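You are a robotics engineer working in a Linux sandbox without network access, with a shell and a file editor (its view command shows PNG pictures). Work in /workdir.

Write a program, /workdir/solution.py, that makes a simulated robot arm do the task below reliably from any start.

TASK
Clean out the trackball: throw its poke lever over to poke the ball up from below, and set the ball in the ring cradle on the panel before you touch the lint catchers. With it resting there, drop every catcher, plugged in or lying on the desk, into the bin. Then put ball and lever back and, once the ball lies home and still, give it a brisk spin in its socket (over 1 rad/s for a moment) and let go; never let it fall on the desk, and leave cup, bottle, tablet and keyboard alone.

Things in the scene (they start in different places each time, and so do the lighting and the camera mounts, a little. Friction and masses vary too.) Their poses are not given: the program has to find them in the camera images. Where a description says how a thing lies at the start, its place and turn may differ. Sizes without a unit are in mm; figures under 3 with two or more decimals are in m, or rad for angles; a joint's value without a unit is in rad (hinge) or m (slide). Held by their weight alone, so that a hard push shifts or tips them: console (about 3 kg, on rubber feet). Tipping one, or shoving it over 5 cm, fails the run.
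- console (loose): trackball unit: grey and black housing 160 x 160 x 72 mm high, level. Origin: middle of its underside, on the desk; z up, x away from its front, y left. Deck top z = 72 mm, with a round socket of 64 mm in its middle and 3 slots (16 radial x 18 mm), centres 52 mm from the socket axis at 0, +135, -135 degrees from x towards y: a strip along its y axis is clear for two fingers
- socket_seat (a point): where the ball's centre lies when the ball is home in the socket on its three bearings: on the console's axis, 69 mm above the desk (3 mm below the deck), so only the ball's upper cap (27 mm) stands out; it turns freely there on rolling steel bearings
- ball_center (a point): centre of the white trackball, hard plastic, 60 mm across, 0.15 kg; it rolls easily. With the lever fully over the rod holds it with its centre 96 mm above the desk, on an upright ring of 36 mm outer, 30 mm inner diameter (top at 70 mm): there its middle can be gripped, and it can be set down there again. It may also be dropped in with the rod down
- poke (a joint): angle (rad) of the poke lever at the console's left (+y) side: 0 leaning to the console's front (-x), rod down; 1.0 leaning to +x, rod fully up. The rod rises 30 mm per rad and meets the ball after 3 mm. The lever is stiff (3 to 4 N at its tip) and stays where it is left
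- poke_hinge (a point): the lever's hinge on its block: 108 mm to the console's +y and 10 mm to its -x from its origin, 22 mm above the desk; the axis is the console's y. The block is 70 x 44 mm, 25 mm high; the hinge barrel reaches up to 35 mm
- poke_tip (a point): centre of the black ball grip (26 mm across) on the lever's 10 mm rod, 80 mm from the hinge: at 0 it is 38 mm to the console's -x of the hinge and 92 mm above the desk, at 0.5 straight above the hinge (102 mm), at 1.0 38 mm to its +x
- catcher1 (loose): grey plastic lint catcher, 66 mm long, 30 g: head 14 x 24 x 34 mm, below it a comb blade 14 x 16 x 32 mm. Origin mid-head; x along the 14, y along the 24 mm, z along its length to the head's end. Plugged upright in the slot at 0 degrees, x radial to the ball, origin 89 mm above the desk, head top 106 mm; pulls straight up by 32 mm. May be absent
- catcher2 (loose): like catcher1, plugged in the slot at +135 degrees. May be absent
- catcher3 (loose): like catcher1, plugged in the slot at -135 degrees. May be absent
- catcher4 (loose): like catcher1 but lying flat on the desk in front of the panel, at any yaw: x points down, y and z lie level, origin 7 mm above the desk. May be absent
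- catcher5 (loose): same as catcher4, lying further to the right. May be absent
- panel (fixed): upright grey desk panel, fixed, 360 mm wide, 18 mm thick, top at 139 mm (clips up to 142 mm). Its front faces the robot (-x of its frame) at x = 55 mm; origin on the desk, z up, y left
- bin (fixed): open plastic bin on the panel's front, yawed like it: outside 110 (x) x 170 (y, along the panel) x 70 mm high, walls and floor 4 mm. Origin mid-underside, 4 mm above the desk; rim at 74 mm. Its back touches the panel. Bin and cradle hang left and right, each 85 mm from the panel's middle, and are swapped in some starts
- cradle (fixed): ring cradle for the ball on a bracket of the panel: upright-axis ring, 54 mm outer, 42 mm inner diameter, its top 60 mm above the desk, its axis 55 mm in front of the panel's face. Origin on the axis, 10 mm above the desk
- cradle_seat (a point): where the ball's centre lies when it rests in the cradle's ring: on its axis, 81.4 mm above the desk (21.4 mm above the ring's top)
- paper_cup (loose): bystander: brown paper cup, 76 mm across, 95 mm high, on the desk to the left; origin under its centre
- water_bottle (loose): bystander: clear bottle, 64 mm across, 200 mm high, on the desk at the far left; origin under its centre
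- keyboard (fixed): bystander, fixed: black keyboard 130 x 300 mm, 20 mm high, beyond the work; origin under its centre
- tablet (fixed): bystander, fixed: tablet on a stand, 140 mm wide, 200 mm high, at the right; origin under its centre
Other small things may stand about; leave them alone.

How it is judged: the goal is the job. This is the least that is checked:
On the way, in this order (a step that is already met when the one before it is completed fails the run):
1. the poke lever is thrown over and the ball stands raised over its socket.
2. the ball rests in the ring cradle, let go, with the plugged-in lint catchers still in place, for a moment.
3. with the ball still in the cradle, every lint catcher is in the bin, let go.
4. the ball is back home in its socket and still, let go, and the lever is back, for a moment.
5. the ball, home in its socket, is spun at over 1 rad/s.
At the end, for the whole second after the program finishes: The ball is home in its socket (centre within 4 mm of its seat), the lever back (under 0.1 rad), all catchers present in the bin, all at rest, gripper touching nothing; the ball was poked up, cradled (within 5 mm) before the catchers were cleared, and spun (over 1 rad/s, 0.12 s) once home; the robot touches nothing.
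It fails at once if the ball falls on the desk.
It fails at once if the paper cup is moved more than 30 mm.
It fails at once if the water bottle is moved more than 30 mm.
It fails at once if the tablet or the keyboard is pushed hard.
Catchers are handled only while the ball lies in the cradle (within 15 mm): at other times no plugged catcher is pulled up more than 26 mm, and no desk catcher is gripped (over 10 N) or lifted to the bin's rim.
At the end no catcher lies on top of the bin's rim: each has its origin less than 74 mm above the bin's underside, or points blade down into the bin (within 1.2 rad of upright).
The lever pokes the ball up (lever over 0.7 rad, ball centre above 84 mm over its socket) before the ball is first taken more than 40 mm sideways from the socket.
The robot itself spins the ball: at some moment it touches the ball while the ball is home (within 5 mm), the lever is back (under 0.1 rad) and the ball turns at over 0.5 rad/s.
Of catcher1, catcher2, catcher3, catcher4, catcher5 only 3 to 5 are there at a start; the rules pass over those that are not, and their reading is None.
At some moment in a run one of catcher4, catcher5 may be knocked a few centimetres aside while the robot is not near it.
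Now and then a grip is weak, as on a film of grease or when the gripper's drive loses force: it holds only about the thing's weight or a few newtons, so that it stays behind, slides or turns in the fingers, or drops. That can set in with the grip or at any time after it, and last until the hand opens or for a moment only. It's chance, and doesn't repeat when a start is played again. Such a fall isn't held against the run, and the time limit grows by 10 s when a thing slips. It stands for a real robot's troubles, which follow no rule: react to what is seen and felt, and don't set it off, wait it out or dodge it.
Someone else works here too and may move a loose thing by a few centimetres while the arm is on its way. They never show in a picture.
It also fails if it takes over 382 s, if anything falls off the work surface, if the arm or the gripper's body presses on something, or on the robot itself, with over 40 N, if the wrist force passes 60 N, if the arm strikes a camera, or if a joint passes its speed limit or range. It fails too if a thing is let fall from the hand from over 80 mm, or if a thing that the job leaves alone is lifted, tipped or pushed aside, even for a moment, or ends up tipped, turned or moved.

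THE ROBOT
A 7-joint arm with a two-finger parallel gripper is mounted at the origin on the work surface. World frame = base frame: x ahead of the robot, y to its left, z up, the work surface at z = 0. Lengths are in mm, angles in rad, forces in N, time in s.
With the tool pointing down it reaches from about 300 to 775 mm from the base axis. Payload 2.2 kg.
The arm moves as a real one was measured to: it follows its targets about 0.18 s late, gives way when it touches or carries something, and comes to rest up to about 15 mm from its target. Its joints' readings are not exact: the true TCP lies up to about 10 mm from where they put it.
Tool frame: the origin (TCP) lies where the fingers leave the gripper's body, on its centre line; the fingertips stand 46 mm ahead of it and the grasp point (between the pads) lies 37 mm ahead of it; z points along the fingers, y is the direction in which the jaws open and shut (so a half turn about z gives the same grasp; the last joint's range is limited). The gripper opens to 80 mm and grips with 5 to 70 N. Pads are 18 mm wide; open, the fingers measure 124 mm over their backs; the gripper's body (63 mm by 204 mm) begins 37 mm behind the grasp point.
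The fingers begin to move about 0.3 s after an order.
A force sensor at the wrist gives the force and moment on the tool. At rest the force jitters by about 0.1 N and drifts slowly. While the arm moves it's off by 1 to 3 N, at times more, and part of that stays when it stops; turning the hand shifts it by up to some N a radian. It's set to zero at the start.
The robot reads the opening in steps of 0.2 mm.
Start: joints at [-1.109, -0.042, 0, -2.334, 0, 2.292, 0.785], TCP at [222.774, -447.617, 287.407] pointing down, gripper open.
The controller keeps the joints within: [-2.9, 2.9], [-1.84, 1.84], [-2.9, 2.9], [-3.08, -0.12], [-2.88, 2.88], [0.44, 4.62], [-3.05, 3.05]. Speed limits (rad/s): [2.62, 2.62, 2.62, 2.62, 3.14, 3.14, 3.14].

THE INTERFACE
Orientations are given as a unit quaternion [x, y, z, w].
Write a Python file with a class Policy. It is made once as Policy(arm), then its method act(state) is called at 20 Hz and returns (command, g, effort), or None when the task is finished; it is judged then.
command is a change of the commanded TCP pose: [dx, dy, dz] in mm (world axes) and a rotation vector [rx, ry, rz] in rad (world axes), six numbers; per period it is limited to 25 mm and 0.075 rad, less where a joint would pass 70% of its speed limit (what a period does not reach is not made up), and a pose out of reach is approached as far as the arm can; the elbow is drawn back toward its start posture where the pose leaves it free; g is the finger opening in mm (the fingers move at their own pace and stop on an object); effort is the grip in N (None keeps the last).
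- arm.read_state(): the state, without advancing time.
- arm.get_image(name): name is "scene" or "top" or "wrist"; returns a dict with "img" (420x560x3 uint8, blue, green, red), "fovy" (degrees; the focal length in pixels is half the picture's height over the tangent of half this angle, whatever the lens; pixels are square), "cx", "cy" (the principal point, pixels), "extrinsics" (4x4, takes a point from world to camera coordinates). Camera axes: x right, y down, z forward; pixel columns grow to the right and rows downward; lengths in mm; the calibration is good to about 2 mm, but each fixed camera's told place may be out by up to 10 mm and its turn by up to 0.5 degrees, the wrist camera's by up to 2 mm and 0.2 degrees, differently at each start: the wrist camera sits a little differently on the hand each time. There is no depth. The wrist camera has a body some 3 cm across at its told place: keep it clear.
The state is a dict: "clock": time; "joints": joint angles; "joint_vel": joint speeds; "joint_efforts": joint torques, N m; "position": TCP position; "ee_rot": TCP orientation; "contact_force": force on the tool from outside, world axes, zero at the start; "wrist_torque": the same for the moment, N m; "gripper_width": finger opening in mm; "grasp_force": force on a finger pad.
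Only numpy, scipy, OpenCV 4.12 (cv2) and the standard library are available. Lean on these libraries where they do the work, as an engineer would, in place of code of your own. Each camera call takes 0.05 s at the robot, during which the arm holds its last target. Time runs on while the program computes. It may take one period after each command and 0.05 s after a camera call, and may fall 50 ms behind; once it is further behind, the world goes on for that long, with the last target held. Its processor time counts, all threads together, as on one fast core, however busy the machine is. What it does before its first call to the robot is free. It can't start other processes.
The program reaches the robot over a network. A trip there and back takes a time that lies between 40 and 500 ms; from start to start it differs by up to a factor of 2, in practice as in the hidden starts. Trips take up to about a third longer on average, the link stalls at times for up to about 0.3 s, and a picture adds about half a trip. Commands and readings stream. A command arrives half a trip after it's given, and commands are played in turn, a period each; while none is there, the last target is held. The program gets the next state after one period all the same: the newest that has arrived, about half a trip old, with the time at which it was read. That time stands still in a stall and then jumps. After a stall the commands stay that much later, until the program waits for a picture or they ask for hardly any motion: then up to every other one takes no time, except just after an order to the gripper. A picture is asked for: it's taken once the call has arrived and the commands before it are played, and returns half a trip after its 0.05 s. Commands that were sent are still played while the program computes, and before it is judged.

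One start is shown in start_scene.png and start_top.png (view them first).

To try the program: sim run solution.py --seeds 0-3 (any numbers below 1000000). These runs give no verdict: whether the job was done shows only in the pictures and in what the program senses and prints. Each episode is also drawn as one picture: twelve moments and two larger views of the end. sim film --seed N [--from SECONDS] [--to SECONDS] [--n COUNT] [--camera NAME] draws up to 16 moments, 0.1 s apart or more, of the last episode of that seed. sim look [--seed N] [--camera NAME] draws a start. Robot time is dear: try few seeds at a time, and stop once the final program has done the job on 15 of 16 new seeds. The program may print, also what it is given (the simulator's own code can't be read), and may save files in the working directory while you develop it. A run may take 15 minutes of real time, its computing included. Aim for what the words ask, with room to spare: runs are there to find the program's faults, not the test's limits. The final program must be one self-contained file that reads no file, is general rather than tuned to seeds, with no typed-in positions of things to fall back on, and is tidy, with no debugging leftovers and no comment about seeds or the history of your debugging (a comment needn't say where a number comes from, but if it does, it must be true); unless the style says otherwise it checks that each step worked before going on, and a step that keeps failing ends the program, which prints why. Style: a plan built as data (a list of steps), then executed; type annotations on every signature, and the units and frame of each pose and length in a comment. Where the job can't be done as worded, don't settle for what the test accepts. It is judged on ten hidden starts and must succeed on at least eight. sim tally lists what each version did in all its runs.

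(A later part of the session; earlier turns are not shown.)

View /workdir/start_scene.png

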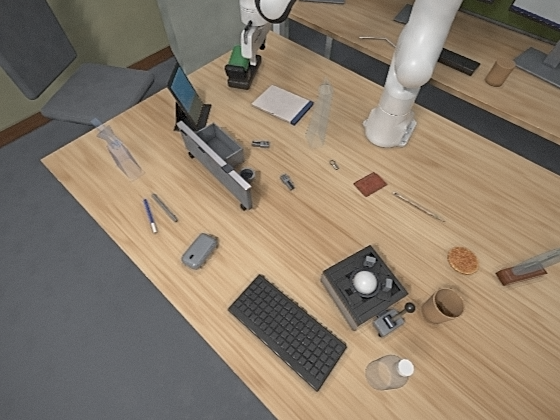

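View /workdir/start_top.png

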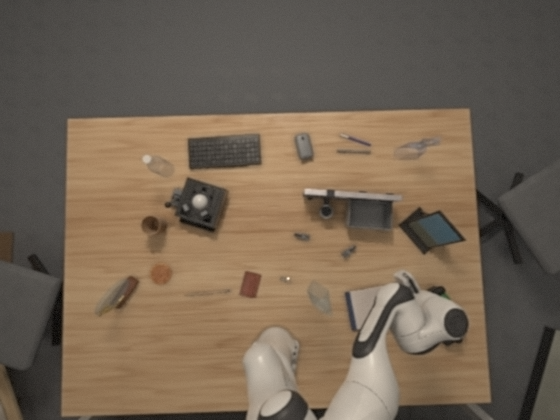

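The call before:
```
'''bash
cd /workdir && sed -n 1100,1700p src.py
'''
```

```text
        if size(self.hand.error()) > 7:
            raise StepFailed("the arm does not reach its pose")
        self.way_out = approach.poses[1:]
        yield from self.hand.follow(timed_path(approach.poses[::-1], CLOSE_SPEED))
        yield from self.hand.wait(0.7) if tolerance is None else self.hand.settle(tolerance)

    def leave(self, speed: float = 100.0) -> Motion:
        """Go back out the way the hand came in."""
        if self.way_out:
            yield from self.hand.follow(timed_path([self.hand.reference, *self.way_out], speed), 25.0)
        self.way_out = []

    def recover(self) -> Motion:
        """After a failure: get into the open, keeping hold of what is in the hand."""
        self.hand.load = np.zeros(3) if self.hand.held is None else self.hand.load
        yield from self.leave(CLOSE_SPEED)

    def pick(self, options: Iterable[Approach], without: Any, what: str, wanted: float = 12.0,
             loaded: bool = True) -> Approach:
        """The best approach among all obstacles but `without`; `loaded` counts the held thing as part of the hand."""
        approach = choose(self.hand, options, self.scene.solids(without), wanted, 1.0, loaded=loaded)
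        if approach is None:
            raise StepFailed(f"there is no room for the hand to {what}")
        return approach

    def grip(self, effort: float, widths: tuple[float, float], points: Array) -> Motion:
        """Close on a thing whose width (mm) lies between `widths`; `points` are on it (world, mm)."""
        hand, opening = self.hand, self.hand.opening
        yield from hand.set_fingers(0.0, effort)
        width, force = hand.width, float(hand.state["grasp_force"])
        DBG('grip', round(hand.state['clock'], 1), width, force, np.round(hand.error(), 2), np.round(hand.force, 1))
        if not widths[0] < width < widths[1] or force < 0.4 * effort:
            yield from hand.release(opening)
            raise StepFailed(f"the fingers closed to {width:.0f} mm with {force:.0f} N")
        hand.held, hand.least_width = hand.pose.to_local(points), min(width - 8.0, widths[0])

    # Looking

    def look_from(self, pose: Pose, speed: float = TRAVEL_SPEED) -> Motion:
        yield from self.travel(pose, speed)
        yield from self.hand.settle(10.0, 4.0)
        return self.hand.look()

    def look_at(self, targets: Array, eyes: Sequence[Array], yaw: float) -> Motion:
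        """Picture of `targets` from the first of `eyes` (both world, mm) that the arm can serve.

        The hand stays as near to `yaw` (rad) as it can: pictures agree best when they are taken alike.
        """
        hand, solids = self.hand, self.scene.solids()
        for eye in eyes:
            poses = [unwound(hand.eye_at(eye, yaw + turn, pitch))
                     for turn in np.arange(0, 2 * np.pi, np.pi / 8) for pitch in (0.0, 0.2, 0.4, 0.6)]
            for pose in sorted(poses, key=lambda pose: abs(pose.yaw - yaw) + 0.8 * pose.pitch):
                if (in_sight(hand, pose, targets) and reachable(pose, solids + self.scene.clutter)
                        and clearance(solids, pose.to_world(hand.points(MAX_OPENING))) > 18):
                    return (yield from self.look_from(pose))
        raise StepFailed("the wrist camera cannot be brought to where it would see")

    def view_console(self, yaw: float) -> Motion:
        """Measure the console from above with the hand at `yaw` (rad); returns the picture."""
        hand, scene = self.hand, self.scene
        for _ in range(3):
            aimed = scene.console
            eye = aimed.origin + (48 * np.cos(yaw), 48 * np.sin(yaw), 290.0)
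            poses = (unwound(hand.eye_at(eye + rise * UP, yaw + turn)) for turn in (0, 0.5, -0.5) for rise in (0, 40))
            pose = next((pose for pose in poses if reachable(pose, scene.solids())
                         and clearance(scene.solids(), pose.to_world(hand.points(MAX_OPENING))) > 10), None)
            if pose is None:
                raise StepFailed("the console is out of reach")
            view = yield from self.look_from(pose, TRAVEL_SPEED if hand.held is None else CARRY_SPEED)
            scene.console = measure_console(view, aimed)
            self.console_from_above = scene.console
            DBG('console', round(hand.state['clock'], 1), np.round(scene.console.origin, 1), round(scene.console.yaw, 3))
            if np.linalg.norm(scene.console.origin - aimed.origin) < 15:
                break
        return view

    def ball_height(self, view: View) -> float:
        """Height (mm) of the ball's centre over the console's underside; it must be on the socket's axis."""
        console = self.scene.console
        centre, score = measure_ball(view, console.to_world([0, 0, (BALL_HOME_Z + BALL_RAISED_Z) / 2]), 12.0, 20.0)
        x, y, z = console.to_local(centre)
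        DBG('ball', np.round([x, y, z], 1), round(score, 2))
        if score < 0.3 or np.hypot(x, y) > 5:
            self.scene.ball = None
            raise StepFailed("the ball is not in the middle of its socket")
        self.scene.ball = console.to_world([0, 0, BALL_RAISED_Z if z > 92 else z])
        return float(z)

    def view_cradle(self) -> Motion:
        """Look down at cradle and bin; returns the picture."""
        scene = self.scene
        eye = scene.panel.to_world([0.0, -0.6 * scene.bin_y, 290.0])
        return (yield from self.look_from(self.hand.eye_at(eye, scene.panel.yaw, 0.3)))

    def check_cradled(self) -> Motion:
        """The ball must lie in the cradle."""
        scene = self.scene
        scene.panel = self.panel_at_cradle
        centre, score = measure_ball((yield from self.view_cradle()), scene.cradle_seat, 12.0, 0.0)
        DBG('cradled', np.round(centre - scene.cradle_seat, 1), round(score, 2))
        if score < 0.2 or np.linalg.norm(centre - scene.cradle_seat) > 6:
            scene.ball = None
            raise StepFailed("the ball is not in the cradle")
        scene.ball = scene.cradle_seat

    def survey(self) -> Motion:
        """Find console, panel and bystanders from above, then measure the panel closely."""
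        top = self.hand.look("top")
        console = find_console(top, WORK_AREA, np.arange(-1.4, 1.41, 0.07), 0.0, True)
        panel, bin_y = find_panel(top, WORK_AREA, np.arange(-0.7, 0.71, 0.035))
        scene = self.scene = Scene(console, panel, bin_y, find_bottle(top, WORK_AREA, console),
                                   find_cup(top, WORK_AREA, console), console.to_world([0, 0, BALL_HOME_Z]))
        scene.clutter = find_clutter(top, scene)
        view = yield from self.look_from(self.hand.eye_at(panel.to_world([0.0, 0.0, 400.0]), panel.yaw, 0.3))
        rough, _ = find_panel(view, Area.around(panel.origin, 160.0, 260.0, 3.0), panel.yaw + np.arange(-0.07, 0.08, 0.035))
        scene.panel = measure_panel(view, rough, bin_y, known_height=False)
        DBG('panel', panel, scene.panel)
        top_error = (scene.panel.origin - panel.origin) * (1, 1, 0)  # the top camera's, much the same everywhere
        scene.console = replace(console, origin=console.origin + top_error)
        scene.ball, scene.bottle, scene.cup = (None if point is None else point + top_error
                                               for point in (scene.ball, scene.bottle, scene.cup))
        view = yield from self.view_cradle()
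        scene.panel = self.panel_at_cradle = measure_panel(view, scene.panel, bin_y, known_height=True)
        DBG('panel', scene.panel)

    # The lever

    def throw_lever(self, goal: float) -> Motion:
        """Lower the open fingers around the lever's grip and carry it along its arc to `goal` (rad)."""
        hand, scene = self.hand, self.scene
        opening, sense = 48.0, 1.0 if goal > 0.5 else -1.0

        scene.lever = measure_lever((yield from self.view_console(scene.console.yaw)), scene.console)
        start, end = scene.console.to_world(knob_centre([scene.lever, goal]))
        past, options = 1.25 * (end - start), []
        for side, twist, pitch in itertools.product((-1, 1), (0, -0.2, 0.2, -0.4, 0.4, -0.6, 0.6), (0, -0.25, 0.25)):
            pose = Pose(start - 4 * UP, scene.console.yaw + side * np.pi / 2 + twist, pitch)
            cost = 1.5 * abs(twist) + abs(pitch) + turn_cost(hand, pose)
            options.append(Approach.along(pose, [past, past + 60 * UP, 60 * UP], opening, cost))
        contact = self.pick(options, "lever", "work the lever", 18.0).poses[0]
        yield from self.enter(Approach([contact, contact.moved(50 * UP)], opening), 2.0)
        push = sense * scene.console.matrix[:, 0]
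        jaw = contact.matrix[:, 1] * np.sign(contact.matrix[:, 1] @ push)
        knobs = scene.console.to_world(knob_centre(np.linspace(scene.lever, goal + 0.08 * sense, 9)))
        knobs[:, 2] += np.linspace(-4, 5, 9)  # the grip rolls down the pad that pushes it
        arc = [replace(contact, point=knob + (opening / 2 - KNOB_RADIUS) * jaw) for knob in knobs]
        self.way_out = [arc[4].moved(60 * UP)]
        yield from hand.move(arc[0], CLOSE_SPEED)
        hand.load = 3.5 * push
        yield from hand.follow(timed_path(arc, 45.0), 20.0)
        yield from hand.wait(0.7)
        DBG('lever end', np.round(hand.error(), 1), np.round(hand.force, 1))
        hand.load = np.zeros(3)
        scene.lever = goal
        free = replace(contact, point=scene.console.to_world(knob_centre(goal)) + 4 * UP)
        self.way_out = [free, free.moved(50 * UP)]
        yield from self.leave(CLOSE_SPEED)

    def check_lever(self, goal: float, ball_z: float) -> Motion:
        """The lever must stand at `goal` (rad), and the ball's centre at `ball_z` (mm) over the socket."""
        scene = self.scene
        view = yield from self.view_console(scene.console.yaw)
        scene.lever = measure_lever(view, scene.console)
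        DBG('lever', scene.lever)
        if abs(scene.lever - goal) > 0.065:
            raise StepFailed(f"the lever stands at {scene.lever:.2f} rad")
        height = self.ball_height(view)
        if abs(height - ball_z) > 7:
            raise StepFailed(f"the ball's centre is {height:.0f} mm high")

    # The ball

    def ball_grips(self, centre: Array, yaw: float, rise: float) -> list[Approach]:
        """Grips about a ball's centre (world, mm), preferably at `yaw` (rad), left `rise` mm straight up."""
        options = []
        for turn, pitch, roll in itertools.product(np.arange(-np.pi, np.pi, np.pi / 16), (0, -0.3, 0.3, -0.5, 0.5), (0, -0.2, 0.2)):
            contact = Pose(centre, yaw + turn, pitch, roll).backed(1.5)
            cost = abs(np.sin(turn)) + 0.5 * abs(pitch) + 2 * abs(roll) + 2 * turn_cost(self.hand, contact)
            options.append(Approach.along(contact, [rise * UP], MAX_OPENING, cost))
        return options

    def search_ball(self) -> Motion:
        """Find a stray ball: from above until it has stopped rolling, then with the wrist camera."""
        yield from self.travel(self.start)
        rough = find_ball(self.hand.look("top"), WORK_AREA)
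        for _ in range(12):
            yield from self.hand.wait(1.0)
            before, rough = rough, find_ball(self.hand.look("top"), WORK_AREA)
            if np.linalg.norm(rough - before) < 5:
                break
        for spread in (32.0, 10.0):
            view = yield from self.look_at(rough + sphere_points(35.0), [rough * (1, 1, 0) + z * UP for z in (300, 350)], 0.0)
            rough, score = measure_ball(view, rough, spread, 1.5 * spread)
            DBG('stray', rough, score)
        if score < 0.25:
            raise StepFailed("the ball is not to be seen")
        self.scene.ball = rough

    def take_ball(self, yaw: float) -> Motion:
        """Grip the ball where it was last seen, preferably with the hand at `yaw` (rad), and lift it."""
        hand, scene = self.hand, self.scene
        centre = scene.ball
        yield from self.enter(self.pick(self.ball_grips(centre, yaw, 55.0), "ball", "grip the ball"))
        yield from self.grip(30.0, (55.0, 65.0), centre + sphere_points(BALL_RADIUS))
        hand.load = BALL_WEIGHT * UP
        yield from self.leave(CLOSE_SPEED)
        scene.ball = None

    def set_ball_down(self, seat: Array, yaw: float) -> Motion:
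        """Set the held ball on a ring, its centre at `seat` (world, mm), preferably at `yaw` (rad)."""
        hand = self.hand
        contact = self.pick(self.ball_grips(seat, yaw, 55.0), "ball", "set the ball down", loaded=False).poses[0]
        contact = replace(contact, point=seat - contact.matrix @ (hand.held.mean(0) * (1, 0, 1)))
        yield from self.enter(Approach([contact.moved(9 * UP), contact.moved(55 * UP)], MAX_OPENING), 1.2, CARRY_SPEED)
        yield from hand.move(contact.moved(-3 * UP), 30.0)
        hand.load = np.zeros(3)
        yield from hand.wait(0.6)
        DBG('set down', np.round(hand.error(), 1), np.round(hand.force, 1))
        yield from hand.release(MAX_OPENING)
        self.scene.ball = seat
        yield from self.leave(CLOSE_SPEED)

    def fetch_ball(self) -> Motion:
        """Make sure where the ball lies, and take it, unless it is in the hand already."""
        scene = self.scene
        if self.hand.held is not None:
            return
        if scene.ball is not None and np.linalg.norm(scene.console.to_local(scene.ball)[:2]) < 10:
            yield from self.check_over_socket()
            yield from self.take_ball(scene.console.yaw)
            return
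        if scene.ball is not None and np.linalg.norm(scene.ball - scene.cradle_seat) < 15:
            yield from self.check_cradled()
        else:
            yield from self.search_ball()
        yield from self.take_ball(scene.panel.yaw)

    def ball_to_cradle(self) -> Motion:
        yield from self.fetch_ball()
        yield from self.set_ball_down(self.scene.cradle_seat, self.scene.panel.yaw)

    def ball_to_socket(self) -> Motion:
        scene = self.scene
        yield from self.fetch_ball()
        yield from self.view_console(scene.console.yaw)
        yield from self.set_ball_down(scene.console.to_world([0.0, 0.0, BALL_RAISED_Z]), scene.console.yaw)

    def check_over_socket(self) -> Motion:
        self.ball_height((yield from self.view_console(self.scene.console.yaw)))

    def spin_ball(self) -> Motion:
        """Press the shut fingertips lightly on the ball's top and flick them across it."""
        hand, scene = self.hand, self.scene
        hand.opening = 0.0
        yield from self.view_console(scene.console.yaw)
        top = scene.console.to_world([0.0, 0.0, BALL_HOME_Z + BALL_RADIUS])
        flick = -scene.console.matrix[:, 1]  # away from the lever
        touch = Pose(top + TIP_DEPTH * UP - 10 * flick, scene.console.yaw)
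        yield from self.enter(Approach.along(touch.moved(6 * UP), [30 * UP], 0.0, 0.0))
        touch, free = hand.reference.moved(-6 * UP), hand.force
        for depth in (5.0, 8.0, 11.0, 14.0):
            yield from hand.move(touch.moved(-depth * UP), 25.0)
            yield from hand.wait(0.6)
< truncated lines 265-280 >
...nd(pressure[rolling], 1), np.round(drag[rolling], 1))
        # The ball is plain white, so its turning is felt: a skidding fingertip drags as hard as it presses.
        if np.diff(clock)[rolling[:-1]].sum() < 0.15 or drag[rolling].sum() > 0.75 * pressure[rolling].sum():
            raise StepFailed("the flick was not felt to turn the ball briskly")

    def let_ball_run_out(self) -> Motion:
        yield from self.hand.wait(8.0)

    # The catchers

    def drop_in_bin(self) -> Motion:
        """Carry the held catcher into the bin, low over its floor, and let go."""
        hand, scene = self.hand, self.scene
        opening = min(hand.width + 18.0, MAX_OPENING)
        spot = (-32.0, 32.0, 0.0)[self.drops % 3]  # mm along the bin, so that the catchers spread out
        self.drops += 1
        options = []
        for flip, pitch, x, y, gap in itertools.product(
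                (0, np.pi), (0.3, 0.45, 0.15, 0.0, -0.3), (0, -9, 9), (spot, spot / 2, 0.0), (18.0, 26.0, 42.0)):
            pose = Pose(np.zeros(3), scene.panel.yaw + flip, pitch)
            body = pose.to_world(hand.held)
            if gap + body[:, 2].mean() - body[:, 2].min() > 60:  # mm: it would fall too far
                continue
            middle = np.r_[(body.min(0) + body.max(0))[:2] / 2, body[:, 2].min()]
            contact = pose.moved(scene.panel.to_world([x, scene.bin_y + y, BIN_FLOOR_Z + gap]) - middle)
            cost = abs(abs(pitch) - 0.3) + abs(x) / 40 + abs(y - spot) / 60 + gap / 30 + turn_cost(hand, contact)
            options.append(Approach.along(contact, [(95 - gap) * UP], opening, cost))
        approach = self.pick(options, None, "reach into the bin")
        self.way_out = []
        yield from self.travel(approach.poses[-1], CARRY_SPEED)
        yield from hand.settle(4.0, 1.0)
        self.way_out = approach.poses[1:]
        yield from hand.move(approach.poses[0], 90.0)
        yield from hand.wait(0.3)
        yield from hand.release(opening)
        yield from self.leave(125.0)

    def read_slots(self) -> Motion:
        """Look straight down into each slot, to see which hold a catcher."""
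        scene, filled = self.scene, []
        view = yield from self.view_console(scene.console.yaw)
        self.bare_deck = self.bare_deck or (view, scene.console)
        for angle in SLOT_ANGLES:
            slot = slot_frame(scene.console, angle)
            if np.linalg.norm((view.eye - slot.origin)[:2]) > 18:
                view = yield from self.look_at(slot.to_world(grid([-10, 10], [-20, 20], [DECK_Z])),
                                               [slot.origin + z * UP for z in (290, 330)], scene.console.yaw)
            if slot_is_filled(view, slot):
                filled.append(angle)
        scene.plugged = filled

    def clear_slots(self) -> Motion:
        """Pull the plugged catchers and drop them into the bin."""
        scene = self.scene
        if self.hand.held is not None:
            yield from self.drop_in_bin()
        if self.hand.slips and self.bare_deck:
            yield from self.clear_deck()
        yield from self.read_slots()
        while scene.plugged:
            yield from self.view_console(self.plug_grip().poses[0].yaw)
            yield from self.enter(self.plug_grip())
            body = grid([-7, 7], [-12, 12], np.linspace(40, PLUG_TOP_Z, 6))  # slot frame, mm
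            yield from self.grip(25.0, (10.0, 29.0), slot_frame(scene.console, scene.plugged[0]).to_world(body))
            yield from self.leave(CLOSE_SPEED)
            yield from self.drop_in_bin()
            scene.plugged.pop(0)

    def clear_deck(self) -> Motion:
        """Bin a catcher that has slipped out of the fingers onto the console's deck, if one shows."""
        scene = self.scene
        view = yield from self.view_console(scene.console.yaw)
        shown = lighter_on_deck(view, scene.console, *self.bare_deck)
        DBG(SHOW(view, shown))
        area = Area.around(scene.console.origin, 130.0, 130.0, 2.0)
        for catcher in find_catchers(view, shown, area, scene.console.origin[2] + DECK_Z)[:1]:
            yield from self.lift_catcher(catcher, self.pick(catcher_grips(self.hand, catcher), "deck", "grip a catcher on the deck"))
            yield from self.drop_in_bin()

    def check_slots_empty(self) -> Motion:
        yield from self.read_slots()
        if self.scene.plugged:
            raise StepFailed("a catcher is still plugged in")

    def plug_grip(self) -> Approach:
        """A grip on the head of the first plugged catcher, left straight up."""
        angle = self.scene.plugged[0]
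        slot = slot_frame(self.scene.console, angle)
        contacts = [Pose(slot.to_world([0, 0, PLUG_ORIGIN_Z + 3]), slot.yaw + k * np.pi / 2) for k in range(4)]
        return self.pick([Approach.along(contact, [62 * UP], 50.0 - 10 * (k % 2), 0.3 * abs(np.sin((contact.yaw - self.scene.panel.yaw) / 2)))
                          for k, contact in enumerate(contacts)], angle, "grip a plugged catcher", 8.0)

    def see_catchers(self, view: View, area: Area) -> list[Catcher]:
        """The catchers lying in an area, after bringing console and panel into register with the picture."""
        scene = self.scene
        console, share = fit_outline(view, DECK_EDGES, self.console_from_above, (10, 4, 2), known_height=True)
        near = np.linalg.norm(console.origin - self.console_from_above.origin) < 9
        scene.console = console if share > 0.45 and near else self.console_from_above
        scene.panel = self.panel_at_cradle
        ball, score = measure_ball(view, scene.cradle_seat, 10.0, 0.0)
        if score > 0.3:
            scene.panel = replace(scene.panel, origin=scene.panel.origin + ball - scene.cradle_seat)
        scene.ball = scene.cradle_seat
        DBG('reg', round(share, 2), np.round(console.origin - self.console_from_above.origin, 1), round(score, 2), np.round(scene.panel.origin - self.panel_at_cradle.origin, 1))
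        pose, past_hand = self.hand.pose_of(view), view.grey.copy()
        for side in (-1, 1):
            blank(view, past_hand, pose.to_world(finger_points(self.hand.width, side)), 10)
        past_hand[-25:] = np.nan  # the gripper's body
        shown = past_hand.copy()
        for solid in scene.solids():
            blank(view, shown, solid.hull(), round(2.0 + 3.0 * view.focal / (view.eye[2] - BIN_RIM_Z)))
        DBG(SHOW(view, shown))
        return [catcher for catcher in find_catchers(view, shown, area, scene.console.origin[2])
                if np.all(np.isfinite(view.sample(past_hand, catcher.points())))
                and scene.panel.to_local(catcher.middle)[0] < PANEL_FACE_X + 10
                and clearance([*scene.solids(), scene.bin_block()], catcher.points()) > -5.0]

    def scan_desk(self) -> Motion:
        """The first catcher that shows on the desk, from above, beside the console or under the cradle, or None."""
        panel, console = self.scene.panel, self.scene.console
        front = grid([NEAREST_X, panel.origin[0] - 10], [min(panel.origin[1] - 130, -330), console.origin[1] - 120], [0])
        gap = panel.to_world(grid([-130, 40], [HANG_Y + 40, PANEL_HALF_Y + 90], [0]))
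        under = self.scene.cradle_seat * (1, 1, 0) + grid([-30, 30], [-30, 30], [0])
        views = [(front, [front.mean(0) + (x, 0, z) for z in (450, 500, 560) for x in (0, 50)]),
                 (gap, [gap.mean(0) + (x, 0, z) for z in (310, 360) for x in (0, 40)]),
                 (under, [under.mean(0) + (x, 0, z) for x in (-170, -140, -110, -80) for z in (240, 290)])]
        for targets, eyes in views:
            view = yield from self.look_at(targets, eyes, panel.yaw)
            catchers = self.see_catchers(view, Area.around((NEAREST_X + 180, -50.0), 200.0, 420.0, 2.0))
            for catcher in catchers:
                if sum(np.linalg.norm(catcher.middle - place) < 25 for place in self.refuted) < 2:
                    return catcher
        return None

    def examine(self, catcher: Catcher) -> Motion:
        """Look at a catcher from close by, from where the least of it is hidden.

        Returns it and its neighbours, nearest first; nothing if it is no longer there.
        """
        solids, body = self.scene.solids(), catcher.points()
        offsets = [np.zeros(3)] + [out * np.array([np.cos(turn), np.sin(turn), 0.0])
                                   for out in (60, 130) for turn in np.arange(0, 2 * np.pi, np.pi / 4)]
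        eyes = [catcher.middle + offset + 240 * UP for offset in offsets]
        eyes.sort(key=lambda eye: np.linalg.norm((eye - catcher.middle)[:2]) / 500 - unhidden_share(eye, body[1::2], solids))
        view = yield from self.look_at(catcher.middle + grid([-55, 55], [-55, 55], [0]), eyes, self.scene.panel.yaw)
        catchers = self.see_catchers(view, Area.around(catcher.middle, 140.0, 140.0, 2.0))
        catchers.sort(key=lambda other: np.linalg.norm(other.middle - catcher.middle))
        return catchers if catchers and np.linalg.norm(catchers[0].middle - catcher.middle) < 60 else []

    def clear_desk(self) -> Motion:
        """Drop the catchers that lie on the desk into the bin, until a scan shows none."""
        hand, scene = self.hand, self.scene
        if hand.held is not None:
            yield from self.drop_in_bin()
        for _ in range(9):
            catcher = yield from self.scan_desk()
            if catcher is None:
                return
            for _ in range(3):
                seen = yield from self.examine(catcher)
                if not seen:
                    self.refuted.append(catcher.middle)
                    break
                catcher = seen[0]
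                solids = scene.solids() + [Solid.box(other.frame, (-HEAD_HALF_LENGTH, -10, 0), (BLADE_END, 10, other.height))
                                           for other in seen[1:]]
                approach = choose(hand, catcher_grips(hand, catcher), solids, 12.0, 3.5, scene.clutter, catcher.points())
                if approach is not None:
                    yield from self.lift_catcher(catcher, approach)
                    yield from self.drop_in_bin()
                    break
                catcher = yield from self.drag_catcher(catcher, solids)
        raise StepFailed("the desk does not get clear")

    def lift_catcher(self, catcher: Catcher, approach: Approach) -> Motion:
        """Grip a lying catcher and take it into the open."""
        hand, contact = self.hand, approach.poses[0]
        yield from self.enter(replace(approach, poses=[contact.moved(5 * UP), *approach.poses[1:]]))
        yield from hand.move(contact.moved(-2.5 * UP), 30.0)  # the fingertips find the surface
        yield from hand.wait(0.45)
        if hand.error()[2] < -2.0:
            yield from hand.move(hand.reference.moved(-(hand.error()[2] + 1.0) * UP), 30.0)
        yield from self.grip(25.0, (10.0, 72.0), catcher.points())
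        yield from self.leave(CLOSE_SPEED)

    def drag_catcher(self, catcher: Catcher, solids: Sequence[Solid]) -> Motion:
        """Drag a catcher that the hand has no room to grip; returns where it should lie then."""
        hand = self.hand
        approach = choose(hand, catcher_drags(hand, catcher, solids), solids, 10.0, -2.5, self.scene.clutter, last_resort=True)
        if approach is None:
            raise StepFailed("a catcher lies where the fingers cannot get at it")
        contact, end, out = approach.poses
        yield from self.enter(replace(approach, poses=[contact.moved(4 * UP), end.moved(5 * UP), out]))
        yield from hand.move(contact.moved(-7 * UP), 30.0)
        yield from hand.wait(0.3)
        yield from hand.move(end.moved(-7 * UP), 40.0)
        yield from hand.wait(0.4)
        self.way_out = [out]
        yield from self.leave()
        return replace(catcher, frame=replace(catcher.frame, origin=catcher.frame.origin + end.point - contact.point))


def find_clutter(top: View, scene: Scene) -> list[Solid]:
    """Larger things that the job leaves alone, from the top picture; their height is not known."""
    shown = top.grey + 0.25  # glass is only faintly grey
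    for solid in scene.solids():
        blank(top, shown, solid.hull(), 6)
    clutter = []
    for patch in grey_patches(top, shown, Area.around((420.0, -100.0), 280.0, 520.0, 4.0), 0.0):
        if len(patch) * 4.0 ** 2 > 3800:  # mm^2
            centre, size, degrees = cv2.minAreaRect(patch[:, :2].astype(np.float32))
            clutter.append(Solid(Frame(np.r_[centre, 60.0], np.radians(degrees)), (size[0] / 2, size[1] / 2, 60.0)))
    DBG('clutter', [(np.round(c.frame.origin), np.round(c.half)) for c in clutter])
    return clutter


# ------------------------------------------------------------------------------------- the plan

@dataclass(frozen=True)
class Step:
    """An action and the check of its effect; either raises StepFailed, and then both are tried again."""
    name: str
    action: Callable[[Job], Motion]
    check: Optional[Callable[[Job], Motion]] = None
    tries: int = 4


PLAN = [
    Step("find console and panel", Job.survey),
    Step("poke the ball up", partial(Job.throw_lever, goal=1.0), partial(Job.check_lever, goal=1.0, ball_z=BALL_RAISED_Z)),
    Step("set the ball in the cradle", Job.ball_to_cradle, Job.check_cradled, tries=5),
    Step("bin the plugged catchers", Job.clear_slots, Job.check_slots_empty, tries=6),
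    Step("bin the catchers on the desk", Job.clear_desk, tries=7),
    Step("put the ball back", Job.ball_to_socket, Job.check_over_socket, tries=5),
    Step("put the lever back", partial(Job.throw_lever, goal=0.0), partial(Job.check_lever, goal=0.0, ball_z=BALL_HOME_Z)),
    Step("spin the ball", Job.spin_ball),
    Step("let the ball run out", Job.let_ball_run_out, partial(Job.check_lever, goal=0.0, ball_z=BALL_HOME_Z)),
]


def execute(job: Job, plan: Sequence[Step]) -> Motion:
    """Carry out the steps in turn; one that keeps failing ends the program."""
    for step in plan:
        for attempt in range(1, step.tries + 1):
            try:
                yield from job.recover()
                yield from step.action(job)
                if step.check is not None:
                    yield from step.check(job)
                break
            except StepFailed as failure:
                print(f"{job.hand.state['clock']:6.1f} s  {step.name}, try {attempt}: {failure}")
        else:
            print(f"Giving up: could not {step.name} in {step.tries} tries.")
            return
        print(f"{job.hand.state['clock']:6.1f} s  done: {step.name}")


class Policy:
    """Runs the plan, one command per call."""

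    def __init__(self, arm: Any) -> None:
        self.job = Job(arm)
        self.commands = execute(self.job, PLAN)

    def act(self, state: dict[str, Any]) -> Optional[tuple[Array, float, float]]:
        hand = self.job.hand
        hand.state = state
        command = next(self.commands, None)
        return None if command is None else (command, hand.opening, hand.effort)
```

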